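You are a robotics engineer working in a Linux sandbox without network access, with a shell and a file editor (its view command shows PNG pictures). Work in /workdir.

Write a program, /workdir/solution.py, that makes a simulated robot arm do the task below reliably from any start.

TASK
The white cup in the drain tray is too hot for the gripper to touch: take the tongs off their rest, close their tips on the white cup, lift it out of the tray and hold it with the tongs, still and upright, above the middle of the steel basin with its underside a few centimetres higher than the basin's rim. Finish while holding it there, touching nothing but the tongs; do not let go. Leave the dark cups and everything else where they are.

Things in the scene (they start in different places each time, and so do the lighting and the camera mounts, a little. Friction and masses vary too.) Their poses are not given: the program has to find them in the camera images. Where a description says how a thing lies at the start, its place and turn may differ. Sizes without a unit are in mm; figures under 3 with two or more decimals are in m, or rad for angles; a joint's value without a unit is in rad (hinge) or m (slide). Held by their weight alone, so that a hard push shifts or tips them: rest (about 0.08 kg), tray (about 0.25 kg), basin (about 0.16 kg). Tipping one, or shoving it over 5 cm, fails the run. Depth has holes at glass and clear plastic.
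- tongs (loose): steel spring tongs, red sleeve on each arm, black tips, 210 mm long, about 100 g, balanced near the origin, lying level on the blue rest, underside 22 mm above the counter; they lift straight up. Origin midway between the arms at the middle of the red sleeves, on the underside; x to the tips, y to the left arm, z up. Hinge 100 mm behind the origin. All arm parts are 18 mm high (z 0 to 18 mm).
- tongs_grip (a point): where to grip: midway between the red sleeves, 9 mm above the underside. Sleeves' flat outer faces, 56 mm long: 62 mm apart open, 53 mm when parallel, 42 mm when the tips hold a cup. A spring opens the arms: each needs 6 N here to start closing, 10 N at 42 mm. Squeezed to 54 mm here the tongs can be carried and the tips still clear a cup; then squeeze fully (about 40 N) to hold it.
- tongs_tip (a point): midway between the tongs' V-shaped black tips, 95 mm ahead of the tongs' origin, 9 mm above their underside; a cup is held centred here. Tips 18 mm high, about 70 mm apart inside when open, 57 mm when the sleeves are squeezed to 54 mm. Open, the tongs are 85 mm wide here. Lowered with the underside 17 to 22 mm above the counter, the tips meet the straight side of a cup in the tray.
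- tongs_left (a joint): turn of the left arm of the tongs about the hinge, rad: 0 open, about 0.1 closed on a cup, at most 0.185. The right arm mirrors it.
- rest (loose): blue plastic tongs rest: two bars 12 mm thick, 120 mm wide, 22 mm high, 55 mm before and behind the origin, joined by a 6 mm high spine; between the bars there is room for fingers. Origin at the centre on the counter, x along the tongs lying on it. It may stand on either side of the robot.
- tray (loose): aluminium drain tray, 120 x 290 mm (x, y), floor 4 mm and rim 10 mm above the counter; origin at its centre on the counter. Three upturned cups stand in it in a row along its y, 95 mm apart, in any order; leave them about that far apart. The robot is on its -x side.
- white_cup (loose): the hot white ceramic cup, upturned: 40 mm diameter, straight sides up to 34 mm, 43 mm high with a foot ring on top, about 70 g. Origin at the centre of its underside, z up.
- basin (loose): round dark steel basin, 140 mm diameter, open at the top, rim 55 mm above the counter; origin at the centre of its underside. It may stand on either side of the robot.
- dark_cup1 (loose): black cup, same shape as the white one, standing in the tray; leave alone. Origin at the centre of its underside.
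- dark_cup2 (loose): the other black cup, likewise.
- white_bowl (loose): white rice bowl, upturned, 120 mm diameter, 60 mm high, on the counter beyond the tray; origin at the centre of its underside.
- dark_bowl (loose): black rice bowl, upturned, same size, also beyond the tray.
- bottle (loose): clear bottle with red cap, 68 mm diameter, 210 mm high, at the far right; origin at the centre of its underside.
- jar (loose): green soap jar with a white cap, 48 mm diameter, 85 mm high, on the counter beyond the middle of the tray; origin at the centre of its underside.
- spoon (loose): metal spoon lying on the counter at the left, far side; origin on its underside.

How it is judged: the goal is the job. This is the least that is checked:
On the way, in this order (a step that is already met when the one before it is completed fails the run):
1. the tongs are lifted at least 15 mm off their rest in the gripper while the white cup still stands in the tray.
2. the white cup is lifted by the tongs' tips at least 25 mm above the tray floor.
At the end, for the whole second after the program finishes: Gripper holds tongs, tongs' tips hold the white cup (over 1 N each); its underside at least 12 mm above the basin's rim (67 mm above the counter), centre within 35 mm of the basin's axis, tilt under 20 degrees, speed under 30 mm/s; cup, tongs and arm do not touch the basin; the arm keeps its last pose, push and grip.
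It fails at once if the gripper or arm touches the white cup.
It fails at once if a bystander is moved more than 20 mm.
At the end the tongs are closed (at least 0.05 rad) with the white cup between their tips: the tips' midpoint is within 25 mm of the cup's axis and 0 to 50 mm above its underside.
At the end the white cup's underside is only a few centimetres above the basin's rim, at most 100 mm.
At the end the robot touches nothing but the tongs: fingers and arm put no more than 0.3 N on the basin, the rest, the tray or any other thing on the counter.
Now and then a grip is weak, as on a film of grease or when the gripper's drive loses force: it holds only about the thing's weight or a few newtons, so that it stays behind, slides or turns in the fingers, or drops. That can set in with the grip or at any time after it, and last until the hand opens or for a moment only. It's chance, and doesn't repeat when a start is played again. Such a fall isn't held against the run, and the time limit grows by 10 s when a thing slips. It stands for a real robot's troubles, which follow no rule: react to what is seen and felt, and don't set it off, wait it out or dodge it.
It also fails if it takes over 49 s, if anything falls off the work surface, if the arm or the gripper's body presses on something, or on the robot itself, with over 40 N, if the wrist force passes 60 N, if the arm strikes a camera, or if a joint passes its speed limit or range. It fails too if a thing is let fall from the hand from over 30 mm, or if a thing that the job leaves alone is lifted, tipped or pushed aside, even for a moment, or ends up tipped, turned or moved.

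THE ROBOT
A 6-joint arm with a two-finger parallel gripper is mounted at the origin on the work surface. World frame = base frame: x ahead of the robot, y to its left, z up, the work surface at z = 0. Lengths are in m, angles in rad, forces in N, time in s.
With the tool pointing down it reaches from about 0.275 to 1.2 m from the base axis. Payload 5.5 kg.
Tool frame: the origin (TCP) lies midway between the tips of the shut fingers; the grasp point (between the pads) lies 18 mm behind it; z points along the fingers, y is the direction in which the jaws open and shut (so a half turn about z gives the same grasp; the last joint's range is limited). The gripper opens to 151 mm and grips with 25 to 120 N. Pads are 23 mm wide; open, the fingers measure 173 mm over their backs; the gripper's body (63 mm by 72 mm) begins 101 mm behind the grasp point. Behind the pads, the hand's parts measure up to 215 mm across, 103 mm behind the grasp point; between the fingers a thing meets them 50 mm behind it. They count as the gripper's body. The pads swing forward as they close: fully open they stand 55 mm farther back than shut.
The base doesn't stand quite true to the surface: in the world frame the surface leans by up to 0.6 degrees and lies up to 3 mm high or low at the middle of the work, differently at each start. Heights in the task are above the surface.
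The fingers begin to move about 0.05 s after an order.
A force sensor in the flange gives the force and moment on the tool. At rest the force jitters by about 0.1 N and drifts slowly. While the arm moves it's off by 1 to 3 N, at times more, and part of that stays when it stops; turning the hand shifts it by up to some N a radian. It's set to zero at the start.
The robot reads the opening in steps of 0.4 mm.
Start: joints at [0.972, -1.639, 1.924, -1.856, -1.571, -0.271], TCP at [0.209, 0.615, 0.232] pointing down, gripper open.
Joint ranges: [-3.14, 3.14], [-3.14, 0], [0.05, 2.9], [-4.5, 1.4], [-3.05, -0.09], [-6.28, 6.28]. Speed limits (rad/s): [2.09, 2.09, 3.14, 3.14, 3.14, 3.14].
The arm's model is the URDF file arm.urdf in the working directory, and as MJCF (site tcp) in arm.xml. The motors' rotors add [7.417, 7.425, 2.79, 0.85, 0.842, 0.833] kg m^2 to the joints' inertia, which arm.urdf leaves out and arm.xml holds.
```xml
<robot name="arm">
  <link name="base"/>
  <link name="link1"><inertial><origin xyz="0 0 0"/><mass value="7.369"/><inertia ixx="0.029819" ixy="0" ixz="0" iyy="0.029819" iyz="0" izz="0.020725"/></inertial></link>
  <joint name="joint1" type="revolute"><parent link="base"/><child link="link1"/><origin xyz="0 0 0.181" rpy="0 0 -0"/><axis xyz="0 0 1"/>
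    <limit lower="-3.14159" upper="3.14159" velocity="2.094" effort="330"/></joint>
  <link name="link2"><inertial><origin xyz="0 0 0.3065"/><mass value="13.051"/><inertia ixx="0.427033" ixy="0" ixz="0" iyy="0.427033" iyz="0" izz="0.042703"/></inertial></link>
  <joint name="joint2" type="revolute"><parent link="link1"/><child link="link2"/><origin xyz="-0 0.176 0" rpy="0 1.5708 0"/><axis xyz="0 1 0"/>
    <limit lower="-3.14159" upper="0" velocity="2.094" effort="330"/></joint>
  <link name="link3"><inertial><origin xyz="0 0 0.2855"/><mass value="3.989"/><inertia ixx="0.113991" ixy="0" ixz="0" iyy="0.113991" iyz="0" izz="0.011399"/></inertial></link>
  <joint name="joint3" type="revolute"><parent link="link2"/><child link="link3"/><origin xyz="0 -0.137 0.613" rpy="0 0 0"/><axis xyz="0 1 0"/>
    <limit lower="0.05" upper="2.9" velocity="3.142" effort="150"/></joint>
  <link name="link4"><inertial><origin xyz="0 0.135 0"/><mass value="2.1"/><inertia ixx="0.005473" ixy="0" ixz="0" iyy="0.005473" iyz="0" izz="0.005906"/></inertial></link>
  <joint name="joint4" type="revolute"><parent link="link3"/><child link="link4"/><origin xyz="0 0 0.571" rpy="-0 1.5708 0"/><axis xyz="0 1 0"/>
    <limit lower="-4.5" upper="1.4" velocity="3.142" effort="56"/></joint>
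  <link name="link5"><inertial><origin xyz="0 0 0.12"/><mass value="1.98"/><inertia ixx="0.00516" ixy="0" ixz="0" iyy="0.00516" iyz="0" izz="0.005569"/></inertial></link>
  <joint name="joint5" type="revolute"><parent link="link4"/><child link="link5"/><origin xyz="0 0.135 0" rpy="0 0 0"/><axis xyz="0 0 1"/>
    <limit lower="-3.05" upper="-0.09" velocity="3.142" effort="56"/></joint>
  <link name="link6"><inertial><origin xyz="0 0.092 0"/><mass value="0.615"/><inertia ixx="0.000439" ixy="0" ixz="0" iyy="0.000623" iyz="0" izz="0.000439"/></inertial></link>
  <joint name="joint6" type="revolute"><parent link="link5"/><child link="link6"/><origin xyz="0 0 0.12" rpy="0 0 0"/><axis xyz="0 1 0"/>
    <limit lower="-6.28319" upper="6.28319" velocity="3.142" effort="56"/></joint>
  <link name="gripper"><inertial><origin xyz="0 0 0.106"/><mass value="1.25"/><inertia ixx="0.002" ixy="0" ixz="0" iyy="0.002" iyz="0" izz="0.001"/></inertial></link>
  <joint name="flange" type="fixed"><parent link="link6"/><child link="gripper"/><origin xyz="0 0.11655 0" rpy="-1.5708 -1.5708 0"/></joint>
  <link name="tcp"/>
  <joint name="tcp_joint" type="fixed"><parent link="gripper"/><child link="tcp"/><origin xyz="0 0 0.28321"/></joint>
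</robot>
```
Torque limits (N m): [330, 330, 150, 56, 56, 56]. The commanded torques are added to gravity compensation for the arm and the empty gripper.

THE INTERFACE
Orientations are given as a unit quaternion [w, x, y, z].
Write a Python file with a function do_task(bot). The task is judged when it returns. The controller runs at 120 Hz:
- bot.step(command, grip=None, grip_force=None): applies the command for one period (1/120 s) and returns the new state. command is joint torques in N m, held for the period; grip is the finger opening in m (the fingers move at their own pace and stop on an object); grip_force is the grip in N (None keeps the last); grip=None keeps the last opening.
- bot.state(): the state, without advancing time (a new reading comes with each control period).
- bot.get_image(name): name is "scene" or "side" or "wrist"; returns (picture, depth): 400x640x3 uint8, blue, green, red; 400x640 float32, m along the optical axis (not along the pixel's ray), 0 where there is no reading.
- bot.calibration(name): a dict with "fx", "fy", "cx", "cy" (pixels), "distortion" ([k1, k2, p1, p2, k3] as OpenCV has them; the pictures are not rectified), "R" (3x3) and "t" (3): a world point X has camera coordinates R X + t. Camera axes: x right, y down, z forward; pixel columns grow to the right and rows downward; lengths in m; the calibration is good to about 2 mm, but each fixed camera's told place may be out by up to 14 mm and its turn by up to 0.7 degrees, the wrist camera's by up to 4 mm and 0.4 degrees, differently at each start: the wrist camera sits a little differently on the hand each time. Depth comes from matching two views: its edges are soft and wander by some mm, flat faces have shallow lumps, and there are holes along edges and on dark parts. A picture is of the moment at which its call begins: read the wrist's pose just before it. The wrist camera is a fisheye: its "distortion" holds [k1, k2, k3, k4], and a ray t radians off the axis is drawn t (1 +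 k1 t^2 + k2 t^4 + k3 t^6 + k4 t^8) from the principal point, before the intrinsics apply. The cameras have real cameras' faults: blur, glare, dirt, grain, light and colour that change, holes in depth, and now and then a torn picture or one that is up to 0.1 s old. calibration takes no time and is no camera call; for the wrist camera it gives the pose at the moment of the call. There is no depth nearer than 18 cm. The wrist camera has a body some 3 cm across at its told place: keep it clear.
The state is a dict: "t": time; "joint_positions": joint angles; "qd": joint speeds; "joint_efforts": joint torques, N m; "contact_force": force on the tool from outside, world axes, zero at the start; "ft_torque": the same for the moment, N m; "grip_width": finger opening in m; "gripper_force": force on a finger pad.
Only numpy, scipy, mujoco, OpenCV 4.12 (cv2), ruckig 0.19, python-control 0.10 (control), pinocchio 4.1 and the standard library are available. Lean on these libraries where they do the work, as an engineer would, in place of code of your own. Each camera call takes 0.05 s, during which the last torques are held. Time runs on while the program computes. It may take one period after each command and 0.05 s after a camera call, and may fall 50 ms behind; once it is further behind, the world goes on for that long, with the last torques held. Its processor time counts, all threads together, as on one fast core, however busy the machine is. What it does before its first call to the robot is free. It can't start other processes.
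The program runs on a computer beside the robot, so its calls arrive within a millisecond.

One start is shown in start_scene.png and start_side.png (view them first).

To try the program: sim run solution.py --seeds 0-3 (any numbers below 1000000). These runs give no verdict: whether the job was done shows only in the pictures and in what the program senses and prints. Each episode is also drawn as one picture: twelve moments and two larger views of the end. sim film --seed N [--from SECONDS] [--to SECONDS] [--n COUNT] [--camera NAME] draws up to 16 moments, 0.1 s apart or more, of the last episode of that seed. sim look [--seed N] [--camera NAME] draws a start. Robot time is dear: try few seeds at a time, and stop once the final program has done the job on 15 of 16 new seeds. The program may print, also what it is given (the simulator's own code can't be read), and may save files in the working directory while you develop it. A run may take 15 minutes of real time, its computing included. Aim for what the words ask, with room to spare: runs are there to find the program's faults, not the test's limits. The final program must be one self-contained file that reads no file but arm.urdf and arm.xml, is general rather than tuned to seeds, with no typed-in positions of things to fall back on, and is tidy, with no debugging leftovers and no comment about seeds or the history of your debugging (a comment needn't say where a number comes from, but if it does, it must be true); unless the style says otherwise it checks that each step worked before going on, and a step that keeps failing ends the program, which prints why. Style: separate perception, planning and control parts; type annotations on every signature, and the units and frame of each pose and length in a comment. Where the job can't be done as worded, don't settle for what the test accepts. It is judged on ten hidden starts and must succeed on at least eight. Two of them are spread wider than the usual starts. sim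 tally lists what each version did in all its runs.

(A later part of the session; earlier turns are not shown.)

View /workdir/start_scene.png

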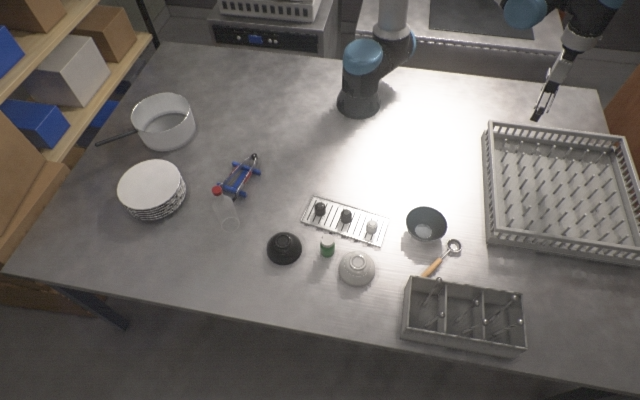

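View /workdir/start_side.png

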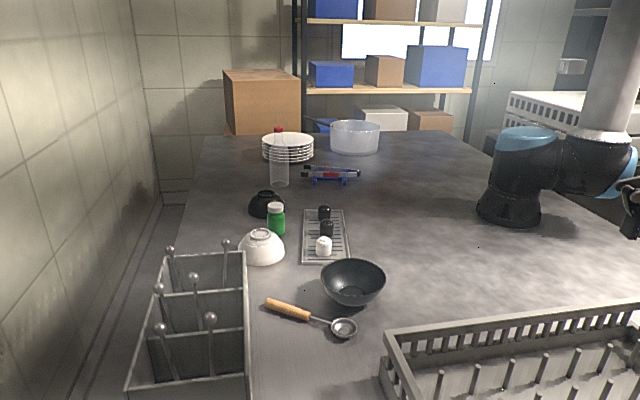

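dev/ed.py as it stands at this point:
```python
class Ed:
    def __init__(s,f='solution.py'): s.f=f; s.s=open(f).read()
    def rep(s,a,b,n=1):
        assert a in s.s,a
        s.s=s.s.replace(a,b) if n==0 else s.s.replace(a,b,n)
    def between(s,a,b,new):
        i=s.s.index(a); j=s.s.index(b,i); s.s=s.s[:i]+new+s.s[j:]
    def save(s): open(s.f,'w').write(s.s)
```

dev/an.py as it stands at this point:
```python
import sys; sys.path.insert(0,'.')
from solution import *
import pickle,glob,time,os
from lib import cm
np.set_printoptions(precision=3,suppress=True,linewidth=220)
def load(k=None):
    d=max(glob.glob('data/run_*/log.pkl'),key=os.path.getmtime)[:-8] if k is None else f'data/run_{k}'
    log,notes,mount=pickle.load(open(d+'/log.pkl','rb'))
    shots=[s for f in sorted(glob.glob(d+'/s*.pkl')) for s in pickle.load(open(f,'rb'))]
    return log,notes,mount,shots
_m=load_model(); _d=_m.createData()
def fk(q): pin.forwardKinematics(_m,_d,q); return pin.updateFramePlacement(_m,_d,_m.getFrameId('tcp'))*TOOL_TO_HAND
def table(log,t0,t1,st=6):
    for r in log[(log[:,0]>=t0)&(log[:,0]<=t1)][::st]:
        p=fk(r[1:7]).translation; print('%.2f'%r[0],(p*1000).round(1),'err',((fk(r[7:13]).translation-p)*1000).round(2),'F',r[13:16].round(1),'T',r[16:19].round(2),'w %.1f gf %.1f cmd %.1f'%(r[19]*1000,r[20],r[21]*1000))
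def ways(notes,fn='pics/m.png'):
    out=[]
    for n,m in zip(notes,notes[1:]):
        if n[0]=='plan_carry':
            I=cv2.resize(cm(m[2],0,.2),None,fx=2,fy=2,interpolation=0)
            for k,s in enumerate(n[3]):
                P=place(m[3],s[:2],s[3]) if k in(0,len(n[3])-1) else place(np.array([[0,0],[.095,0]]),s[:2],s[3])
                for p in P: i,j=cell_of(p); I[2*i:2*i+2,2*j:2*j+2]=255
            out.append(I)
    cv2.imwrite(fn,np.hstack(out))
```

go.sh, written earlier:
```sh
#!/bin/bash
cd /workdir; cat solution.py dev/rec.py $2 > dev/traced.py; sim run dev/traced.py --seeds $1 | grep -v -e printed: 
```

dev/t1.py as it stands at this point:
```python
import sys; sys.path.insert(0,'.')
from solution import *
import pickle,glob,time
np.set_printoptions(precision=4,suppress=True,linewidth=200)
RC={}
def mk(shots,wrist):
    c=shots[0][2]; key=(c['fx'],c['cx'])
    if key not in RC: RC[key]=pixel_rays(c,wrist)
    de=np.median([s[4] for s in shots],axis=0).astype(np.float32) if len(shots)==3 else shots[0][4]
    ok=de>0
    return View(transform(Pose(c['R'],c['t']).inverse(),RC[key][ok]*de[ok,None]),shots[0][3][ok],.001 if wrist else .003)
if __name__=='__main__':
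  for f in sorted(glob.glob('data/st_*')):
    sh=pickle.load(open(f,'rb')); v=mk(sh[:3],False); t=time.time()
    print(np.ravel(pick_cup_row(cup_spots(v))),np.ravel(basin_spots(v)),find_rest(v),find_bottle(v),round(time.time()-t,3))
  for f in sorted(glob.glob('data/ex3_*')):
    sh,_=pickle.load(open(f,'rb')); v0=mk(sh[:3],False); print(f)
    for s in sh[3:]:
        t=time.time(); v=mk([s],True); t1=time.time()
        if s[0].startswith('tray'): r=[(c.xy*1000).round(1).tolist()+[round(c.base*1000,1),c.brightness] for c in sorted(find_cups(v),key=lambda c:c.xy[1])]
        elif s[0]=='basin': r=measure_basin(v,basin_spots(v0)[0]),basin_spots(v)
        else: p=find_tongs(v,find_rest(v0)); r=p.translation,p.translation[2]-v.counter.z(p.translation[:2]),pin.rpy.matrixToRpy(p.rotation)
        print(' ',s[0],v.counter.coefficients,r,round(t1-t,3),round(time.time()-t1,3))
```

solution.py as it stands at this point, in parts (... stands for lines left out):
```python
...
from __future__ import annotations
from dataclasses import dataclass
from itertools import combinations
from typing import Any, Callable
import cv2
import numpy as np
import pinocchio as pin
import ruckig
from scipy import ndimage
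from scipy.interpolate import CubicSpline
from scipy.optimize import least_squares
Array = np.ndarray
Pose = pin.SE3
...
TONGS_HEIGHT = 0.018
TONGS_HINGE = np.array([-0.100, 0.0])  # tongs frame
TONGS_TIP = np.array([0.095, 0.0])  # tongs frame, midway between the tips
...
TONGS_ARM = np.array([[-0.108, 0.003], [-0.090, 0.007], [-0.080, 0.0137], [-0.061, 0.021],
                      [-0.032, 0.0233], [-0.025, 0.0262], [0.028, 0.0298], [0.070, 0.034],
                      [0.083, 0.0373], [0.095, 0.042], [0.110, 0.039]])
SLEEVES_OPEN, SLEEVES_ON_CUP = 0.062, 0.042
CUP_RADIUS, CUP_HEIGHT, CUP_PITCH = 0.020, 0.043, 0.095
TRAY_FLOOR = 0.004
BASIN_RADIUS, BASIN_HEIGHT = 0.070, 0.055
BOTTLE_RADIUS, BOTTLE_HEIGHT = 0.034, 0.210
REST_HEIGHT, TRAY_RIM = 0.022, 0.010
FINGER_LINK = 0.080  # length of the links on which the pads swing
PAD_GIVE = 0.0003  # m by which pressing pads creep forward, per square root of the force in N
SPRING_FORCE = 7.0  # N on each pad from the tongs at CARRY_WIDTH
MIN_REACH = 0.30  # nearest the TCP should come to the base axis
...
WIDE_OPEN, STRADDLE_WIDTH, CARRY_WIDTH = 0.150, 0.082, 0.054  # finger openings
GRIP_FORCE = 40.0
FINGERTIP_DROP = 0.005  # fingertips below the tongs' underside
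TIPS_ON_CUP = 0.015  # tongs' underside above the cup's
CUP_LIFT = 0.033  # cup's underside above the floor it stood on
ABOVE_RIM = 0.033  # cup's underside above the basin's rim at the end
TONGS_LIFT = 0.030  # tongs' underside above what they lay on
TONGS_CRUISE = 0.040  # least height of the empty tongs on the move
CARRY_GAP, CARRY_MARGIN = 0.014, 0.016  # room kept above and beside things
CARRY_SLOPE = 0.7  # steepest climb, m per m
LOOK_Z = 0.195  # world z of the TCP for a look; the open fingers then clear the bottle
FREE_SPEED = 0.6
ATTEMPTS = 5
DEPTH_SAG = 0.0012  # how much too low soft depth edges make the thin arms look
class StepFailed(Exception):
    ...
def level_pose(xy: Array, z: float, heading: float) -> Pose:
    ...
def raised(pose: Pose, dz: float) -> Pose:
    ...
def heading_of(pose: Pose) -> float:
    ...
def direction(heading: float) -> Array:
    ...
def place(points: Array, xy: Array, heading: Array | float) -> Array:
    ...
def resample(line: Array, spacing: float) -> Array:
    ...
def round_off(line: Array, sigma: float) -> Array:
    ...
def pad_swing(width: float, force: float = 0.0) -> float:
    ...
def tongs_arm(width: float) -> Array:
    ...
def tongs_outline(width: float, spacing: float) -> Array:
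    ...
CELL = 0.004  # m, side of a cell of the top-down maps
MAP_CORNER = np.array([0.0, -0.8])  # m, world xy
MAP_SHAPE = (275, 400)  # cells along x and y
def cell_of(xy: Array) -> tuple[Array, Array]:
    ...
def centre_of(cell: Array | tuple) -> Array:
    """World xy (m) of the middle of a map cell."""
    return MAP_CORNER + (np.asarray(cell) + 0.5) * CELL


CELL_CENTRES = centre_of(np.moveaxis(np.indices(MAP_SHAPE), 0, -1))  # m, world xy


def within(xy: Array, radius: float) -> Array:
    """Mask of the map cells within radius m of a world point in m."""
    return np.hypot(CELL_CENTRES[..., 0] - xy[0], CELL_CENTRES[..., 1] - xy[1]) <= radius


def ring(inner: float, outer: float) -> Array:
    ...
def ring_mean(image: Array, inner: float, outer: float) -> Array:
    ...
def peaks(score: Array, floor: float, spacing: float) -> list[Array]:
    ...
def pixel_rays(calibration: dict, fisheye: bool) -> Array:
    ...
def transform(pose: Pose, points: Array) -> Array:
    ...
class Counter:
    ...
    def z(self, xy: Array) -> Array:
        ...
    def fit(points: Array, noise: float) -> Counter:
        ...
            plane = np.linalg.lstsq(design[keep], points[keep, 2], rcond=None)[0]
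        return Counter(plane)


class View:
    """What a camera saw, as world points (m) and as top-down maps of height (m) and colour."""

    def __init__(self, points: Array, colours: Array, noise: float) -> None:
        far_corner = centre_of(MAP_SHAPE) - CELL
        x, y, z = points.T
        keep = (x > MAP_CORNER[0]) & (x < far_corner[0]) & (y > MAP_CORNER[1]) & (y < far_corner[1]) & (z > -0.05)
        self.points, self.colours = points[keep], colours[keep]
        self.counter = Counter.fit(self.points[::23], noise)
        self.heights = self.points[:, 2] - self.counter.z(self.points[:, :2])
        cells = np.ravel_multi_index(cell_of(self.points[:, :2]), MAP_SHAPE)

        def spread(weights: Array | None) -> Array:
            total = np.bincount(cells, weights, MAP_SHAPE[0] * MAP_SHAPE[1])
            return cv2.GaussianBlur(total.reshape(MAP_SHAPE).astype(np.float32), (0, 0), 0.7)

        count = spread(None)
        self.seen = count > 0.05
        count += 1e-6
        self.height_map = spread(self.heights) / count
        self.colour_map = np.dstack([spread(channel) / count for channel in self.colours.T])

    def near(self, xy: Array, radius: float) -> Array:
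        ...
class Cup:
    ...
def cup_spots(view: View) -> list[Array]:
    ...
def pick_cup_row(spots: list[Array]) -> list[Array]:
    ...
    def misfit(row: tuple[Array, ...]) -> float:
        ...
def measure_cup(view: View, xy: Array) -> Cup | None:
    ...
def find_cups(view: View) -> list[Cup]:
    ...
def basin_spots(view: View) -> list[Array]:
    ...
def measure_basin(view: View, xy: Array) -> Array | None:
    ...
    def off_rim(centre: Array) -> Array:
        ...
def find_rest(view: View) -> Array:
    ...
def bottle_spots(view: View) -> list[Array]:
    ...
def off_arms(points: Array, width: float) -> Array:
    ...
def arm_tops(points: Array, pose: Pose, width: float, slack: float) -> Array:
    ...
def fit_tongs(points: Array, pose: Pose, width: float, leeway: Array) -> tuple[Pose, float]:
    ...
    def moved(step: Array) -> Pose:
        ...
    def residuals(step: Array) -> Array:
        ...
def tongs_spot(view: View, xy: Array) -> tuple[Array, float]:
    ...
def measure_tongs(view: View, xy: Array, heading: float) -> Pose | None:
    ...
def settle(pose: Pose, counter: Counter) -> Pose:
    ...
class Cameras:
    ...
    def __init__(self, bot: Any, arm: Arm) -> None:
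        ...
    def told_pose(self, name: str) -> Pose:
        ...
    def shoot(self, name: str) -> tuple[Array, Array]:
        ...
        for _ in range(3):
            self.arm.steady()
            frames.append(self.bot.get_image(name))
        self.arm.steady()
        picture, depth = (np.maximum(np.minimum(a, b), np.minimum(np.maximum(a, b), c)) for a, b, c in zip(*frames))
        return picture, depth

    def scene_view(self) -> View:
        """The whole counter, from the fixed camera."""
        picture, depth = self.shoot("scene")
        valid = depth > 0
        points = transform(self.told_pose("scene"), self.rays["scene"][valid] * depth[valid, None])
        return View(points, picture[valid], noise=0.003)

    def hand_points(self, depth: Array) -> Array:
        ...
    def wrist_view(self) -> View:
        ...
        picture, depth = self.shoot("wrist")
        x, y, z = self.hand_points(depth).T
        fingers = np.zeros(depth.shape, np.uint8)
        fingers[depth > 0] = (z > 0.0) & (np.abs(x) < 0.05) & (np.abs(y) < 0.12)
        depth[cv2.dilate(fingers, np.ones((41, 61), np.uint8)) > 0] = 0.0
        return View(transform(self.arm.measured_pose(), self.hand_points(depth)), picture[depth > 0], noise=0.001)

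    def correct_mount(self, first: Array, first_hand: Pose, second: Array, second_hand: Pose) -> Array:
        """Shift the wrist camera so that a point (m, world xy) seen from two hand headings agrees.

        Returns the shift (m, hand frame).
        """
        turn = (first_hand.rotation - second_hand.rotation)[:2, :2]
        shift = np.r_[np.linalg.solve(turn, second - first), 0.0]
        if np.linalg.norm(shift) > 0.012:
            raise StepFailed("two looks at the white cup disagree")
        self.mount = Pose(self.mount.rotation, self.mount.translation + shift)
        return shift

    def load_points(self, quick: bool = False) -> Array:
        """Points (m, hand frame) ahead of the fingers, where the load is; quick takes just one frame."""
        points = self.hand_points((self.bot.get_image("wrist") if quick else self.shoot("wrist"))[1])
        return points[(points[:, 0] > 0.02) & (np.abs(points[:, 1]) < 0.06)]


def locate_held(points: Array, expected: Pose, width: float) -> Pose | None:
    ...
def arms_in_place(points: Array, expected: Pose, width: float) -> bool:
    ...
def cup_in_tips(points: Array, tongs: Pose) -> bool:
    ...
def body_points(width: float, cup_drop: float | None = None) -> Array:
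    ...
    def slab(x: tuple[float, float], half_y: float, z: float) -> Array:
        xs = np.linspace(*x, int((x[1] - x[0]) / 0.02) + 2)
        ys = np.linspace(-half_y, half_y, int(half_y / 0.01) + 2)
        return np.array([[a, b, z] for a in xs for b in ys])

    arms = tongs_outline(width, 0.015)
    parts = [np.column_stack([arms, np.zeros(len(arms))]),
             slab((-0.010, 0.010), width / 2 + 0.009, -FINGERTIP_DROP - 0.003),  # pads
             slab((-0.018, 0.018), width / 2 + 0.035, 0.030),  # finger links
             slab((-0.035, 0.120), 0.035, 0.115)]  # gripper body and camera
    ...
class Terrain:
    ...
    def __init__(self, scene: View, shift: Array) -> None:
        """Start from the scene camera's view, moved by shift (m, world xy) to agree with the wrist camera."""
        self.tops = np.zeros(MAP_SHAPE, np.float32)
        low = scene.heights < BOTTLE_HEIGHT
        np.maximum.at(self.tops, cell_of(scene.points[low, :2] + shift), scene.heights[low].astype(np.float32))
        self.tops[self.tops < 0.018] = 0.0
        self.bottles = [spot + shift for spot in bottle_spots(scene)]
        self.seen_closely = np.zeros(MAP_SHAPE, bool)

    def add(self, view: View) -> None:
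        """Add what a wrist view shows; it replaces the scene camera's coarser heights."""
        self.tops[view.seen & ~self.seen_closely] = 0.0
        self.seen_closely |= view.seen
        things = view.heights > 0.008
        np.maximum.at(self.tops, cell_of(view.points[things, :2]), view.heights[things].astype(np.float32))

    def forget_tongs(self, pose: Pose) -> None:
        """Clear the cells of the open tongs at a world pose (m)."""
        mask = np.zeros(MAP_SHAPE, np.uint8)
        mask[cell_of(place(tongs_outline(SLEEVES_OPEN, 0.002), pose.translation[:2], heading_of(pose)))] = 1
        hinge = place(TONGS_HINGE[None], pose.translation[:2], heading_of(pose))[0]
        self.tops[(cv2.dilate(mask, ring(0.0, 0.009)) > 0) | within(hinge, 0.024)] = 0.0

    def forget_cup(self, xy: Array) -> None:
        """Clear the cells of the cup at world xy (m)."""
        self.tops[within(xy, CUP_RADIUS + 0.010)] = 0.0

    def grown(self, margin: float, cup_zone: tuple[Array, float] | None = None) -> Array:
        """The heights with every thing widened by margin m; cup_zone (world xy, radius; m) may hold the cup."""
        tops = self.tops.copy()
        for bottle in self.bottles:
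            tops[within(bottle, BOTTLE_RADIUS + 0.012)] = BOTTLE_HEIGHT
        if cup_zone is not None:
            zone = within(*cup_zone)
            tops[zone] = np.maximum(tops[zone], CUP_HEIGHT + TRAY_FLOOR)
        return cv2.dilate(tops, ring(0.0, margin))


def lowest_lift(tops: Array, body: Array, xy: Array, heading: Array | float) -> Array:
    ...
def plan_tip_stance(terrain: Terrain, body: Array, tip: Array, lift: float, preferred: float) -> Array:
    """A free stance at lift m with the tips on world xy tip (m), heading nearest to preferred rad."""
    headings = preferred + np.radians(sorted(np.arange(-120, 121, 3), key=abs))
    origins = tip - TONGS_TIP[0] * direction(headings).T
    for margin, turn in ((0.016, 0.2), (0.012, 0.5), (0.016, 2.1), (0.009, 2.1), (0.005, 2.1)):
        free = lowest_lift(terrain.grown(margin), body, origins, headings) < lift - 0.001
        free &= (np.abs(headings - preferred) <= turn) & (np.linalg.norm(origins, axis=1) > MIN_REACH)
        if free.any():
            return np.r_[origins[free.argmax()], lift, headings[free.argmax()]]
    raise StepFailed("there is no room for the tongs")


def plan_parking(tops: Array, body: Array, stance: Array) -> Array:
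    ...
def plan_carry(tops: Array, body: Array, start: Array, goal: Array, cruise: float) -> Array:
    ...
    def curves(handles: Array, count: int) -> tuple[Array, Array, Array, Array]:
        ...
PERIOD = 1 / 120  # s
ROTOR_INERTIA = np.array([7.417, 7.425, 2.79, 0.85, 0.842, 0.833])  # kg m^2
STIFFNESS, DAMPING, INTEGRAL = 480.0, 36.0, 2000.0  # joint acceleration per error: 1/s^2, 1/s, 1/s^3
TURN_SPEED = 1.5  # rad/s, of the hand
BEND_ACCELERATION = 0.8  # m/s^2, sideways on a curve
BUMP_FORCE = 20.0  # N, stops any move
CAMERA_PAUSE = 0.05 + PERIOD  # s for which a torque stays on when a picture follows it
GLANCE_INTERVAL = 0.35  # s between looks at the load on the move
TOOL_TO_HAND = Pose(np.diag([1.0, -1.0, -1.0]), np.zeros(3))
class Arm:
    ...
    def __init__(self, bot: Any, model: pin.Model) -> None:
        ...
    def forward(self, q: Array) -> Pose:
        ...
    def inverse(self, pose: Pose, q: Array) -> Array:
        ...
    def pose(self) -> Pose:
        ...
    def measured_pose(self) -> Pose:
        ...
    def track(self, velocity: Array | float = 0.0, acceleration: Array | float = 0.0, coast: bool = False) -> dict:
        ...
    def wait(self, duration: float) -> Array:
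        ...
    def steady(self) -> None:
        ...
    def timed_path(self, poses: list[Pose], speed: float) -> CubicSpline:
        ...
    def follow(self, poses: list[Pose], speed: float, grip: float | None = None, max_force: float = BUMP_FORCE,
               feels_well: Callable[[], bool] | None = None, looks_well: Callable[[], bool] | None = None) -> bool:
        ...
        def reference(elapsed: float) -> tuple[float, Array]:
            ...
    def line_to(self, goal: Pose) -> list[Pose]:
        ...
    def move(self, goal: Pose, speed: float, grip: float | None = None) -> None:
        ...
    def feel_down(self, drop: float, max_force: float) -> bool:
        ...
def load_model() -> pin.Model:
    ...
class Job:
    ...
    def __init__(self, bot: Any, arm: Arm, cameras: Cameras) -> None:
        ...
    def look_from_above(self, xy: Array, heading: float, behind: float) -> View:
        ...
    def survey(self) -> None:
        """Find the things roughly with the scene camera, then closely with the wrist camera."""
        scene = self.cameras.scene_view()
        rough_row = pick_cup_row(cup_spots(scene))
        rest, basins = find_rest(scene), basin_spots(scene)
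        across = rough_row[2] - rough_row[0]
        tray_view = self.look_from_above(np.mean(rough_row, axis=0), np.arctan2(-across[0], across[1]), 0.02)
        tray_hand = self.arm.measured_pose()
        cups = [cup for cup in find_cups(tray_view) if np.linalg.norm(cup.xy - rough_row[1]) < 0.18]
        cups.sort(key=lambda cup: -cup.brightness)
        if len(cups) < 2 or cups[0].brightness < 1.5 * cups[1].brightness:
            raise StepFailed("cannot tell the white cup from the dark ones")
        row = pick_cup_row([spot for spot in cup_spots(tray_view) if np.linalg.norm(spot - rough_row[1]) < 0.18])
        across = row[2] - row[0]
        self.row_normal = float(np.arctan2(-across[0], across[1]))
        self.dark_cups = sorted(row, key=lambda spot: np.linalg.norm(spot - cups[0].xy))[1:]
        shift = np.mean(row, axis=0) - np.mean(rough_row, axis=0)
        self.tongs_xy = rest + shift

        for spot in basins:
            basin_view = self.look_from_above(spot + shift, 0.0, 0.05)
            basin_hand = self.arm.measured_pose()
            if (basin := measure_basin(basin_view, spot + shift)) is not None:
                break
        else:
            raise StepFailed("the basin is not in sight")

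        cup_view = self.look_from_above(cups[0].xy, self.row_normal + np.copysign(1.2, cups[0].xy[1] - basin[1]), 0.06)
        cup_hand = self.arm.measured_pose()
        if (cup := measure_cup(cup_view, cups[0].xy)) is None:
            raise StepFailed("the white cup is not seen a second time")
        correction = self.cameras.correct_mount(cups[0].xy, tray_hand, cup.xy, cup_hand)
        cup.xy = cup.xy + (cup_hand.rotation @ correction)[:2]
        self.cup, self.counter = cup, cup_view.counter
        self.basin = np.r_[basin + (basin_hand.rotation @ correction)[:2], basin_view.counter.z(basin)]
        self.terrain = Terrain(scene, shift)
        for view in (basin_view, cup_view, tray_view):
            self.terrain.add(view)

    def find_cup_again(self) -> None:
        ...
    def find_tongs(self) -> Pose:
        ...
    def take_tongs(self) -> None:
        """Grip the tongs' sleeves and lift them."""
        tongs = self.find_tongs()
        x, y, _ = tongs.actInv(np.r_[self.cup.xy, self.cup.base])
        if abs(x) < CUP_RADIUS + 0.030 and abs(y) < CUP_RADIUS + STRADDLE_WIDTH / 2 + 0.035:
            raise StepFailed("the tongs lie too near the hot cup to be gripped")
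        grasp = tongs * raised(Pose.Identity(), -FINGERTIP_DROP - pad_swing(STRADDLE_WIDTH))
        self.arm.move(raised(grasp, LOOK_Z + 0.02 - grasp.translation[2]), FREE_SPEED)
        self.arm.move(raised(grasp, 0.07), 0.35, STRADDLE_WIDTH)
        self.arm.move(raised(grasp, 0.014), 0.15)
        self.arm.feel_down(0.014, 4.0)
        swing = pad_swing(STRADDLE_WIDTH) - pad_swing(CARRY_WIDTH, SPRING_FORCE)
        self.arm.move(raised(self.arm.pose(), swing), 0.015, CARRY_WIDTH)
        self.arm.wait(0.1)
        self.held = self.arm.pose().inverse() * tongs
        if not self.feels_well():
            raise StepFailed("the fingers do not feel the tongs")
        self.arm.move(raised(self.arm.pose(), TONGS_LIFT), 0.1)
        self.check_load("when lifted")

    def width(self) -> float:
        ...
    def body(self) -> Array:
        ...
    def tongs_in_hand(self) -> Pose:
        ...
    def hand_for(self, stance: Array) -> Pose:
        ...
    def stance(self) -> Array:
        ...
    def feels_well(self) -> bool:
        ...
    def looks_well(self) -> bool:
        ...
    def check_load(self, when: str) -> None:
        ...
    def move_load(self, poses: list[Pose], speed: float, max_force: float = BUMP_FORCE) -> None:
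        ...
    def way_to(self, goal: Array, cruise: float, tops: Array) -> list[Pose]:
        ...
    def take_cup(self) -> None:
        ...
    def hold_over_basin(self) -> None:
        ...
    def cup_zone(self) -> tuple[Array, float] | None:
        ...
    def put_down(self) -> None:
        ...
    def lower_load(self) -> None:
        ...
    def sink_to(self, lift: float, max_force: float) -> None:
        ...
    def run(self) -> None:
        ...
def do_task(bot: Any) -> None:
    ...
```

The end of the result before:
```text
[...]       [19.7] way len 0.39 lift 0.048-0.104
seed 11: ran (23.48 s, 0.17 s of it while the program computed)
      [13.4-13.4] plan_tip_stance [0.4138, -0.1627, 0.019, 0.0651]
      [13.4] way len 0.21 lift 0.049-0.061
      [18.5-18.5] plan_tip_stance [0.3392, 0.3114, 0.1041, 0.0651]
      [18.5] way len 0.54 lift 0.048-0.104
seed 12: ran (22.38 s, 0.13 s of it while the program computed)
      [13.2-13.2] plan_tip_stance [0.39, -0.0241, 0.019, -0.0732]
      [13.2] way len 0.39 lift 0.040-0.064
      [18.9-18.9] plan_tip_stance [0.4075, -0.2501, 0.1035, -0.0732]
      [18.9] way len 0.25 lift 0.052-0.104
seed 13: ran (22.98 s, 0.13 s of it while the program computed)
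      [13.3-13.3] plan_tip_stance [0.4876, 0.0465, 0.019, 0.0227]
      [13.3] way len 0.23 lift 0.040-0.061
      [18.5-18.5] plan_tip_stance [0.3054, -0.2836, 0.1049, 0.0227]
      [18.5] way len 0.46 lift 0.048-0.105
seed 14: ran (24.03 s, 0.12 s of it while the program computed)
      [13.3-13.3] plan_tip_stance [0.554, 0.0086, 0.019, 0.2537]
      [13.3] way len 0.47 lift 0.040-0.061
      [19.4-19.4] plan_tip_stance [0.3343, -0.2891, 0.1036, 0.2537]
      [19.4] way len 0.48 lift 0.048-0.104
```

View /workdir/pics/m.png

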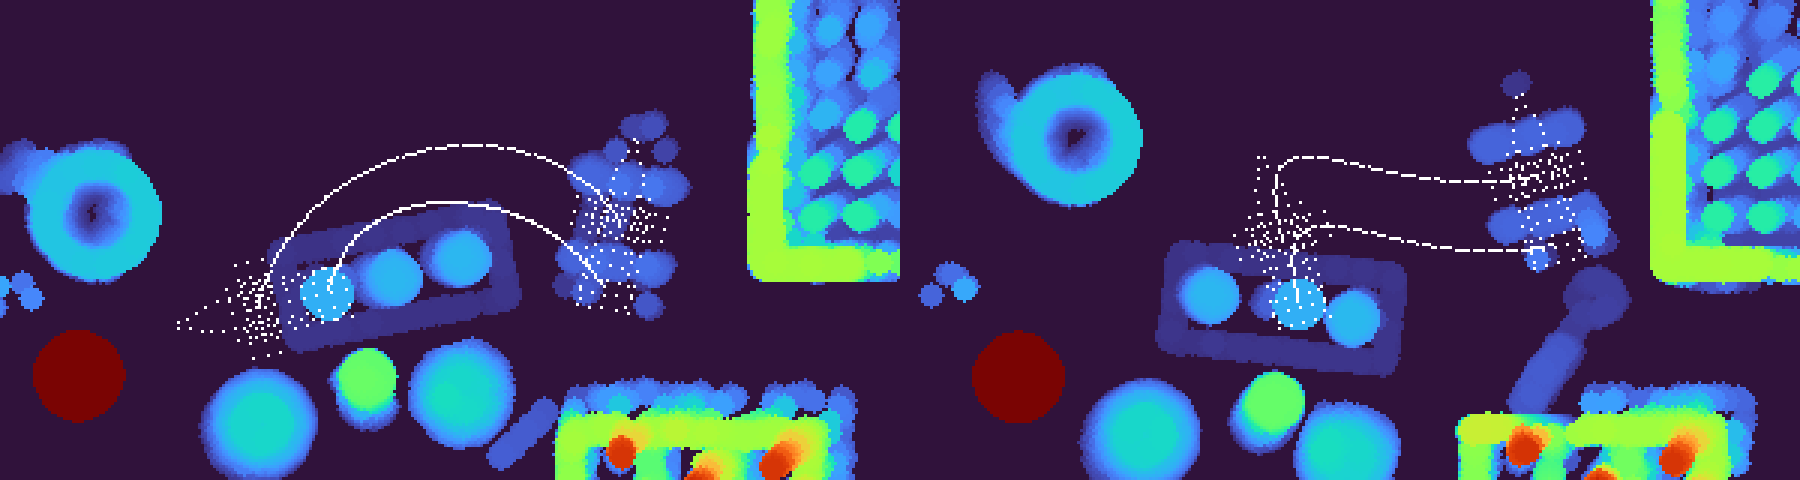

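```bash
cd /workdir; python3 - <<'EOF'
import sys; sys.path.insert(0,'dev')
from ed import Ed
e=Ed()
e.rep("    def __init__(self, points: Array, colours: Array, noise: float) -> None:\n",'''    def __init__(self, camera: Pose, points: Array, colours: Array, noise: float) -> None:
        """camera is its world pose, points are in its own frame and noise is the depth noise; all in m."""
        self.nadir = camera.translation[:2].copy()  # m, world xy
        points = transform(camera, points)
''')
e.between("    def scene_view","    def correct_mount",'''    def camera_points(self, name: str, depth: Array) -> Array:
        """Points (m, camera frame) of those pixels of a depth picture (m) that have a reading."""
        valid = depth > 0
        return self.rays[name][valid] * depth[valid, None]

    def scene_view(self) -> View:
        """The whole counter, from the fixed camera."""
        picture, depth = self.shoot("scene")
        return View(self.told_pose("scene"), self.camera_points("scene", depth), picture[depth > 0], noise=0.003)

    def wrist_view(self) -> View:
        """What lies under the empty hand, less the fingers and the stray readings along their edges."""
        picture, depth = self.shoot("wrist")
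        x, y, z = transform(self.mount, self.camera_points("wrist", depth)).T
        fingers = np.zeros(depth.shape, np.uint8)
        fingers[depth > 0] = (z > 0.0) & (np.abs(x) < 0.05) & (np.abs(y) < 0.12)
        depth[cv2.dilate(fingers, np.ones((41, 61), np.uint8)) > 0] = 0.0
        camera = self.arm.measured_pose() * self.mount
        return View(camera, self.camera_points("wrist", depth), picture[depth > 0], noise=0.001)

''')
e.rep('''        points = self.hand_points((self.bot.get_image("wrist") if quick else self.shoot("wrist"))[1])
''','''        _, depth = self.bot.get_image("wrist") if quick else self.shoot("wrist")
        points = transform(self.mount, self.camera_points("wrist", depth))
''')
e.between("        self.seen_closely = np","    def forget_tongs",'''        self.off_nadir = np.full(MAP_SHAPE, np.inf)  # m, how far aside the wrist camera was that saw the cell

    def add(self, view: View) -> None:
        """Take over the cells that a wrist view shows about as steeply as any before it.

        Slanting views see under rims and smear the things' edges.
        """
        tops = np.zeros(MAP_SHAPE, np.float32)
        things = view.heights > 0.008
        np.maximum.at(tops, cell_of(view.points[things, :2]), view.heights[things].astype(np.float32))
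        off_nadir = distances_from(view.nadir)
        better = view.seen & (off_nadir < self.off_nadir + 0.02)
        self.tops[better], self.off_nadir[better] = tops[better], off_nadir[better]

''')
e.between("def within(","def ring(",'''def distances_from(xy: Array) -> Array:
    """Map of the distances (m) from a world point in m."""
    return np.hypot(CELL_CENTRES[..., 0] - xy[0], CELL_CENTRES[..., 1] - xy[1])


''')
e.rep("within(hinge, 0.024)","(distances_from(hinge) < 0.028)")
e.rep("ring(0.0, 0.009)) > 0","ring(0.0, 0.0125)) > 0")
e.rep("self.tops[within(xy, CUP_RADIUS + 0.010)]","self.tops[distances_from(xy) < CUP_RADIUS + 0.012]")
e.rep("tops[within(bottle, BOTTLE_RADIUS + 0.012)]","tops[distances_from(bottle) < BOTTLE_RADIUS + 0.012]")
e.rep("zone = within(*cup_zone)","zone = distances_from(cup_zone[0]) < cup_zone[1]")
e.rep("((0.016, 0.2), (0.012, 0.5), (0.016, 2.1), (0.009, 2.1), (0.005, 2.1))","((0.017, 0.2), (0.013, 0.3), (0.009, 0.5), (0.013, 2.1), (0.009, 2.1), (0.005, 2.1))")
e.rep("0.035, 0.115)]","0.035, 0.110)]")
e.rep("(basin_view, cup_view, tray_view)","(basin_view, tray_view, cup_view)")
e.between("        self.arm.move(raised(grasp, LOOK_Z","        self.arm.feel_down(0.014",'''        self.arm.move(raised(grasp, LOOK_Z + 0.02 - grasp.translation[2]), FREE_SPEED, STRADDLE_WIDTH + 0.02)
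        self.arm.grip = STRADDLE_WIDTH
        self.arm.move(raised(grasp, 0.014), 0.25)
''')
e.save()
for f in ('dev/t1.py',):
    t=Ed(f); t.rep("View(transform(Pose(c['R'],c['t']).inverse(),RC[key][ok]*de[ok,None]),","View(Pose(c['R'],c['t']).inverse(),RC[key][ok]*de[ok,None],"); t.save()
EOF
cat > dev/mkfault.sh <<'EOF'
#!/bin/bash
# phase delay width duration
cat > /workdir/dev/fault.py <<EOT
_F=[list(x)+[None] for x in $1]
def _fault(s,grip):
    t=s.b.state()['t']
    if not _F: return grip
    f=_F[0]
    if f[4] is None and s.phase[0]==f[0] and f[1](s,t-s.phase[1]): f[4]=t; print('  [%.2f] INJECT'%t,f[2],f[3],_fmt(s.job.arm.pose()))
    if f[4] is not None:
        if t<f[4]+f[3]: return max(f[2],grip or 0)
        _F.pop(0); return s.arm.grip
    return grip
EOT
EOF
chmod +x dev/mkfault.sh
F="grep -v -e survey -e drawn -e correct_m"
dev/mkfault.sh "[('take_cup',lambda s,t:t>1.0,.068,.4)]"; dev/go.sh 7 dev/fault.py | $F
dev/mkfault.sh "[('hold_over_basin',lambda s,t:t>1.2,.056,.25)]"; dev/go.sh 14 dev/fault.py | $F
```

```text
seed 7: ran (33.26 s, 0.23 s of it while the program computed)
  peaks (forces smoothed over 0.04 s; joint_speed as a share of its limit): {'wrist_N': 18.33, 'joint_speed': 0.7}
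      [8.4-8.5] measure_tongs ([533.7, 326.0, 30.0], [0.0, 0.0, -11.4])
      [13.3] held exp ([0.0, 0.0, 8.9], [0.0, 0.0, 0.0]) seen ([-0.0, -2.5, 8.0], [0.0, -0.1, -0.2]) w 54.3 F 7.3
      [6.3-13.3] take_tongs 
      [13.3-13.3] plan_tip_stance [0.5407, -0.0876, 0.019, 0.2606]
      [13.3] way len 0.63 lift 0.040-0.061
      [14.29] INJECT 0.068 0.4 ([397.9, 203.3, 36.6], [-0.0, -0.0, -4.4])
      [13.3-14.6] take_cup FAILED the load slipped or met something
      [14.6-16.0] put_down 
    Trying again: the load slipped or met something.
      [17.0-17.0] measure_tongs ([389.3, 133.0, 5.8], [-0.0, -0.1, 4.4])
      [18.1-18.2] measure_tongs ([389.2, 132.6, 5.8], [-0.0, -0.1, 4.0])
      [23.3] held exp ([-0.1, 0.0, 6.4], [-0.0, -0.0, -0.0]) seen ([-0.1, -2.6, 5.6], [0.0, 0.1, -0.3]) w 54.3 F 7.4
      [16.0-23.3] take_tongs 
      [23.3-23.3] plan_tip_stance [0.5407, -0.0876, 0.019, 0.2606]
      [23.3] way len 0.35 lift 0.031-0.061
      [25.5] held exp ([-0.1, 0.0, 6.4], [-0.0, -0.0, -0.0]) seen ([-0.1, -2.6, 5.6], [0.0, 0.0, -0.3]) w 54.3 F 7.4
      [26.8] held exp ([-0.1, 0.0, 6.4], [-0.0, -0.0, -0.0]) seen ([-0.1, -2.5, 5.4], [0.0, -0.0, -0.5]) w 54.3 F 7.4
      [29.0] held exp ([-0.1, 0.0, 3.2], [-0.0, -0.0, -0.0]) seen ([-0.2, -3.3, 1.7], [-0.0, -1.3, 0.2]) w 40.7 F 41.0
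      [23.3-29.0] take_cup 
      [29.0-29.0] plan_tip_stance [0.4344, -0.4003, 0.1022, 0.2606]
      [29.0] way len 0.40 lift 0.048-0.102
      [31.8] held exp ([-0.1, 0.0, 3.2], [-0.0, -0.0, -0.0]) seen ([-0.2, -2.9, 1.7], [-0.0, -1.3, 0.0]) w 40.7 F 41.0
      [29.0-31.9] hold_over_basin 
    data/run_1525057.pkl
1 run
seed 14: ran (40.48 s, 0.22 s of it while the program computed)
  peaks (forces smoothed over 0.04 s; joint_speed as a share of its limit): {'wrist_N': 29.41, 'joint_speed': 0.69}
      [7.9-7.9] measure_tongs ([473.4, 350.9, 21.0], [0.0, -0.4, 13.6])
      [12.8] held exp ([-0.0, 0.0, 8.9], [0.0, 0.0, 0.0]) seen ([-0.1, -1.5, 9.1], [0.0, -0.3, 0.2]) w 54.3 F 7.1
      [6.1-12.8] take_tongs 
      [12.8-12.8] plan_tip_stance [0.5516, 0.0432, 0.019, -0.1128]
      [12.8] way len 0.38 lift 0.040-0.061
      [15.1] held exp ([-0.0, 0.0, 8.9], [0.0, 0.0, 0.0]) seen ([-0.1, -1.3, 9.4], [0.0, -0.0, 0.0]) w 54.3 F 7.1
      [16.4] held exp ([-0.0, 0.0, 8.9], [0.0, 0.0, 0.0]) seen ([-0.1, -1.6, 9.1], [0.0, -0.2, 0.3]) w 54.3 F 7.1
      [18.6] held exp ([-0.0, 0.0, 5.8], [0.0, 0.0, 0.0]) seen ([-0.4, -0.8, 6.3], [0.0, -0.6, -0.1]) w 41.1 F 41.0
      [12.8-18.6] take_cup 
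      [18.6-18.6] plan_tip_stance [0.3319, -0.2545, 0.1036, -0.1128]
      [18.6] way len 0.45 lift 0.048-0.104
      [19.83] INJECT 0.056 0.25 ([389.1, -36.2, 42.6], [-0.0, -0.0, -6.5])
      [18.6-20.1] hold_over_basin FAILED the load slipped or met something
      [20.2-20.2] plan_parking [0.3132, -0.0474]
      [20.2] way len 0.09 lift 0.051-0.061
      [20.2-23.4] lower_load 
      [20.1-24.7] put_down 
    Trying again: the load slipped or met something.
      [24.7-26.0] find_cup_again 
      [27.3-27.4] measure_tongs ([313.1, -48.4, -0.1], [0.0, -0.4, -6.5])
      [32.4] held exp ([-0.1, 0.1, 3.8], [0.0, -0.0, 0.0]) seen ([-0.2, -1.3, 4.2], [0.0, -0.2, 0.0]) w 54.3 F 7.1
      [26.0-32.4] take_tongs 
      [32.4-32.4] plan_tip_stance [0.3517, -0.07, 0.015, -0.114]
      [32.4] way len 0.09 lift 0.030-0.061
      [33.7] held exp ([-0.1, 0.1, 3.8], [0.0, -0.0, 0.0]) seen ([-0.2, -1.2, 4.4], [0.0, -0.0, -0.1]) w 54.3 F 7.1
      [35.0] held exp ([-0.1, 0.1, 3.8], [0.0, -0.0, 0.0]) seen ([-0.2, -1.1, 4.4], [0.0, 0.1, -0.1]) w 54.3 F 7.1
      [37.2] held exp ([-0.1, 0.1, 0.6], [0.0, -0.0, 0.0]) seen ([-0.6, -0.7, 0.9], [0.0, -0.7, -0.2]) w 40.7 F 41.0
      [32.4-37.2] take_cup 
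      [37.2-37.2] plan_tip_stance [0.3319, -0.2544, 0.1038, -0.114]
      [37.2] way len 0.21 lift 0.048-0.104
      [39.0] held exp ([-0.1, 0.1, 0.6], [0.0, -0.0, 0.0]) seen ([-0.4, -1.0, 0.7], [0.0, -0.8, -0.0]) w 40.7 F 41.0
      [37.2-39.1] hold_over_basin 
    data/run_1541131.pkl
1 run
```

```bash
cd /workdir; cat > dev/t3.py <<'EOF'
from t1 import *
from an import load,fk
import os
S=[pickle.load(open(f,'rb'))[:3] for f in sorted(glob.glob('data/st_*'))]+[pickle.load(open(f'data/run_{k}/s000.pkl','rb'))[:3] for k in (1835449,1541131)]
def top(sc,sp,n=3): return [(int(sc[cell_of(p)]*1e4),p.round(2).tolist()) for p in peaks(sc.astype(np.float32),0,sp)[:n]]
for sh in S:
    v=mk(sh,False)
    blue,green,red=np.moveaxis(v.colour_map,-1,0)
    b=(blue-np.maximum(green,red))/((blue+green+red)/3+20); b=b-np.median(b[v.seen])
    low=v.seen&(cv2.dilate(v.height_map,ring(0,.02))<.06)
    print('rest',top(ring_mean(np.maximum(b,0)*low,0,.075),.07,2),top(ring_mean(np.maximum(b-.12,0)*low,0,.075),.07,2))
    h=np.clip(v.height_map,0,.12)
    hollow=ring_mean(np.minimum(h,.04),.05,.068)-ring_mean(h,0,.025)-.5*ring_mean(h,.08,.09)
    g=v.colour_map.mean(2); s=np.log(np.where(v.seen,g,np.median(g[v.seen]))+5); dark=ring_mean(s,.08,.09)-ring_mean(s,0,.065)
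    print('   basin',top(np.maximum(hollow,0)*np.maximum(dark,0),.06))
    t=ring_mean(h,0,.012); sc=np.where(t<.055,t-np.sqrt(abs(ring_mean(h*h,.032,.046))),0)
    print('   cups',top(sc,.02,7),len(peaks(sc,.018,.02)))
# glance margins
for d in glob.glob('data/run_*/'):
    log,notes,mount,shots=load(d[9:-1]); R=pixel_rays([s for s in shots if s[0]=='wrist'][0][2],True)
    H=[n for n in notes if n[0]=='locate_held' and n[3] is not None]; C=[]
    for s in shots:
        if s[0]=='wrist' and s[1]['t']>H[0][1] and s[1]['gripper_force']>5:
            P=transform(mount,R[s[4]>0]*s[4][s[4]>0,None]); w=s[1]['grip_width']; z=.0089+pad_swing(w,s[1]['gripper_force'])-pad_swing(.054,7)
            C.append(len(arm_tops(P[P[:,0]>.055],Pose(np.eye(3),np.array([0,0,z-.0012])),w,.003)))
    print(d,np.percentile(C,[0,10,50,100]))
EOF
python3 dev/t3.py
```

```text
rest [(1076, [0.43, 0.43]), (381, [0.57, -0.33])] [(514, [0.43, 0.43]), (0, [0.53, -0.4])]
   basin [(187, [0.58, -0.32]), (24, [0.43, -0.79]), (10, [0.59, -0.12])]
   cups [(425, [0.62, -0.43]), (349, [0.57, -0.07]), (348, [0.58, 0.01]), (342, [0.57, -0.17]), (273, [0.15, 0.68]), (270, [0.23, -0.66]), (252, [0.86, 0.39])] 26
rest [(1615, [0.42, 0.25]), (562, [0.37, -0.3])] [(970, [0.42, 0.25]), (0, [0.42, 0.46])]
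   basin [(137, [0.38, -0.29]), (15, [0.43, -0.8]), (10, [0.55, -0.08])]
   cups [(350, [0.57, -0.03]), (326, [0.58, -0.12]), (316, [0.57, 0.05]), (266, [0.88, 0.26]), (259, [0.78, -0.02]), (253, [0.77, 0.0]), (226, [0.94, 0.28])] 20
rest [(1598, [0.52, 0.34]), (250, [0.5, -0.37])] [(934, [0.52, 0.35]), (0, [0.5, 0.11])]
   basin [(45, [0.5, -0.37]), (8, [0.58, 0.08]), (7, [0.63, 0.01])]
   cups [(374, [0.59, 0.03]), (369, [0.62, -0.05]), (357, [0.57, 0.13]), (261, [0.22, -0.66]), (247, [0.3, -0.72]), (238, [0.87, 0.27]), (238, [0.87, 0.37])] 22
rest [(1379, [0.36, -0.33]), (503, [0.51, 0.39])] [(736, [0.36, -0.33]), (8, [0.47, 0.42])]
   basin [(159, [0.52, 0.38]), (20, [0.43, -0.8]), (13, [0.87, 0.23])]
   cups [(378, [0.61, 0.1]), (351, [0.64, -0.08]), (332, [0.62, 0.03]), (279, [0.88, 0.28]), (234, [0.79, 0.04]), (227, [0.25, -0.33]), (226, [0.87, 0.38])] 15
rest [(1104, [0.57, 0.31]), (396, [0.5, -0.26])] [(484, [0.57, 0.31]), (0, [0.55, 0.61])]
   basin [(102, [0.49, -0.27]), (12, [0.87, 0.31]), (11, [0.51, -0.17])]
   cups [(376, [0.6, -0.4]), (345, [0.49, 0.07]), (337, [0.49, -0.12]), (323, [0.49, -0.03]), (263, [0.81, 0.01]), (262, [0.56, -0.45]), (258, [0.89, 0.27])] 18
rest [(827, [0.5, -0.33]), (523, [0.39, 0.32])] [(267, [0.5, -0.33]), (2, [0.34, 0.35])]
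   basin [(167, [0.41, 0.31]), (27, [0.44, -0.8]), (21, [0.23, -0.76])]
   cups [(400, [0.66, -0.46]), (361, [0.5, -0.08]), (354, [0.5, -0.17]), (336, [0.49, 0.02]), (263, [0.21, -0.69]), (256, [0.29, -0.66]), (254, [0.76, -0.03])] 20
rest [(677, [0.45, -0.26]), (194, [0.41, 0.43])] [(146, [0.45, -0.27]), (0, [0.48, -0.47])]
   basin [(143, [0.43, 0.41]), (25, [0.43, -0.8]), (20, [0.86, 0.31])]
   cups [(367, [0.61, 0.06]), (361, [0.63, -0.04]), (341, [0.64, -0.13]), (249, [0.22, -0.68]), (248, [0.01, 0.73]), (236, [0.53, -0.46]), (234, [0.78, -0.04])] 16
rest [(1142, [0.48, -0.36]), (580, [0.59, 0.38])] [(543, [0.48, -0.36]), (3, [0.55, 0.41])]
   basin [(173, [0.59, 0.37]), (28, [0.45, -0.8]), (26, [0.25, -0.75])]
   cups [(358, [0.63, -0.15]), (353, [0.65, -0.03]), (345, [0.66, 0.04]), (299, [0.9, 0.27]), (295, [0.77, -0.01]), (265, [0.78, -0.04]), (258, [0.03, 0.68])] 20
rest [(1326, [0.45, -0.23]), (126, [0.41, -0.6])] [(663, [0.45, -0.23]), (0, [0.43, -0.75])]
   basin [(137, [0.47, 0.24]), (26, [0.45, -0.8]), (14, [0.42, -0.67])]
   cups [(420, [0.59, -0.35]), (374, [0.69, 0.08]), (369, [0.67, -0.1]), (357, [0.69, -0.01]), (269, [0.86, 0.05]), (256, [0.89, 0.28]), (243, [0.86, 0.08])] 20
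rest [(1836, [0.47, 0.39]), (417, [0.39, -0.34])] [(1125, [0.47, 0.38]), (0, [0.48, 0.13])]
   basin [(144, [0.41, -0.33]), (20, [0.45, -0.79]), (14, [0.91, 0.22])]
   cups [(394, [0.67, -0.02]), (383, [0.69, 0.09]), (360, [0.67, -0.1]), (284, [0.01, 0.67]), (261, [0.88, 0.26]), (258, [0.57, -0.45]), (257, [0.88, 0.43])] 22
rest [(1629, [0.48, 0.29]), (314, [0.52, -0.43])] [(967, [0.48, 0.29]), (6, [0.49, -0.47])]
   basin [(186, [0.52, -0.41]), (12, [0.45, -0.8]), (12, [0.87, 0.31])]
   cups [(457, [0.64, -0.32]), (355, [0.65, -0.01]), (354, [0.65, -0.1]), (354, [0.65, 0.07]), (258, [0.88, 0.25]), (243, [0.79, -0.04]), (239, [0.88, 0.37])] 17
rest [(528, [0.45, -0.31]), (171, [0.01, 0.17])] [(102, [0.45, -0.31]), (0, [0.34, 0.36])]
   basin [(126, [0.4, 0.36]), (23, [0.31, -0.7]), (22, [0.89, 0.31])]
   cups [(323, [0.54, 0.2]), (320, [0.51, 0.01]), (312, [0.54, 0.1]), (289, [0.78, 0.0]), (278, [0.77, -0.03]), (272, [0.27, -0.67]), (269, [0.88, 0.26])] 23
rest [(596, [0.4, 0.35]), (284, [0.58, -0.39])] [(116, [0.39, 0.35]), (0, [0.38, 0.13])]
   basin [(111, [0.58, -0.38]), (30, [0.45, -0.8]), (15, [0.24, -0.75])]
   cups [(379, [0.71, -0.03]), (377, [0.72, 0.05]), (345, [0.7, -0.12]), (319, [0.66, -0.47]), (273, [0.9, 0.26]), (272, [0.88, 0.38]), (246, [0.91, -0.07])] 16
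rest [(1774, [0.47, 0.36]), (341, [0.39, -0.27])] [(1074, [0.47, 0.35]), (12, [0.38, -0.3])]
   basin [(168, [0.41, -0.26]), (10, [0.44, -0.8]), (5, [0.87, 0.65])]
   cups [(359, [0.66, 0.11]), (325, [0.64, 0.05]), (312, [0.63, -0.07]), (279, [0.88, 0.44]), (274, [0.87, 0.29]), (265, [0.39, -0.78]), (249, [0.22, -0.67])] 19
data/run_1315588/ [1565.  1651.8 1790.  2005. ]
data/run_1999181/ [1804.  1836.1 1867.5 1938. ]
data/run_1549754/ [1763. 1866. 1994. 2126.]
data/run_1525057/ [ 664.   682.8 1295.  1668. ]
data/run_1781781/ [1689. 1747. 1863. 2056.]
data/run_1541131/ [  59.    69.5  819.5 1949. ]
data/run_2057179/ [1622.  1646.7 1742.5 1875. ]
data/run_1835449/ [1683.  1774.4 1847.  1990. ]
data/run_1602475/ [1307.  1554.2 1838.  1981. ]
data/run_1412510/ [1590. 1671. 1717. 1897.]
data/run_1909407/ [1732.  1768.2 1876.5 2002. ]
data/run_2023462/ [1572. 1642. 1805. 1939.]
data/run_1594358/ [1722.  1735.2 1806.  1930. ]
```

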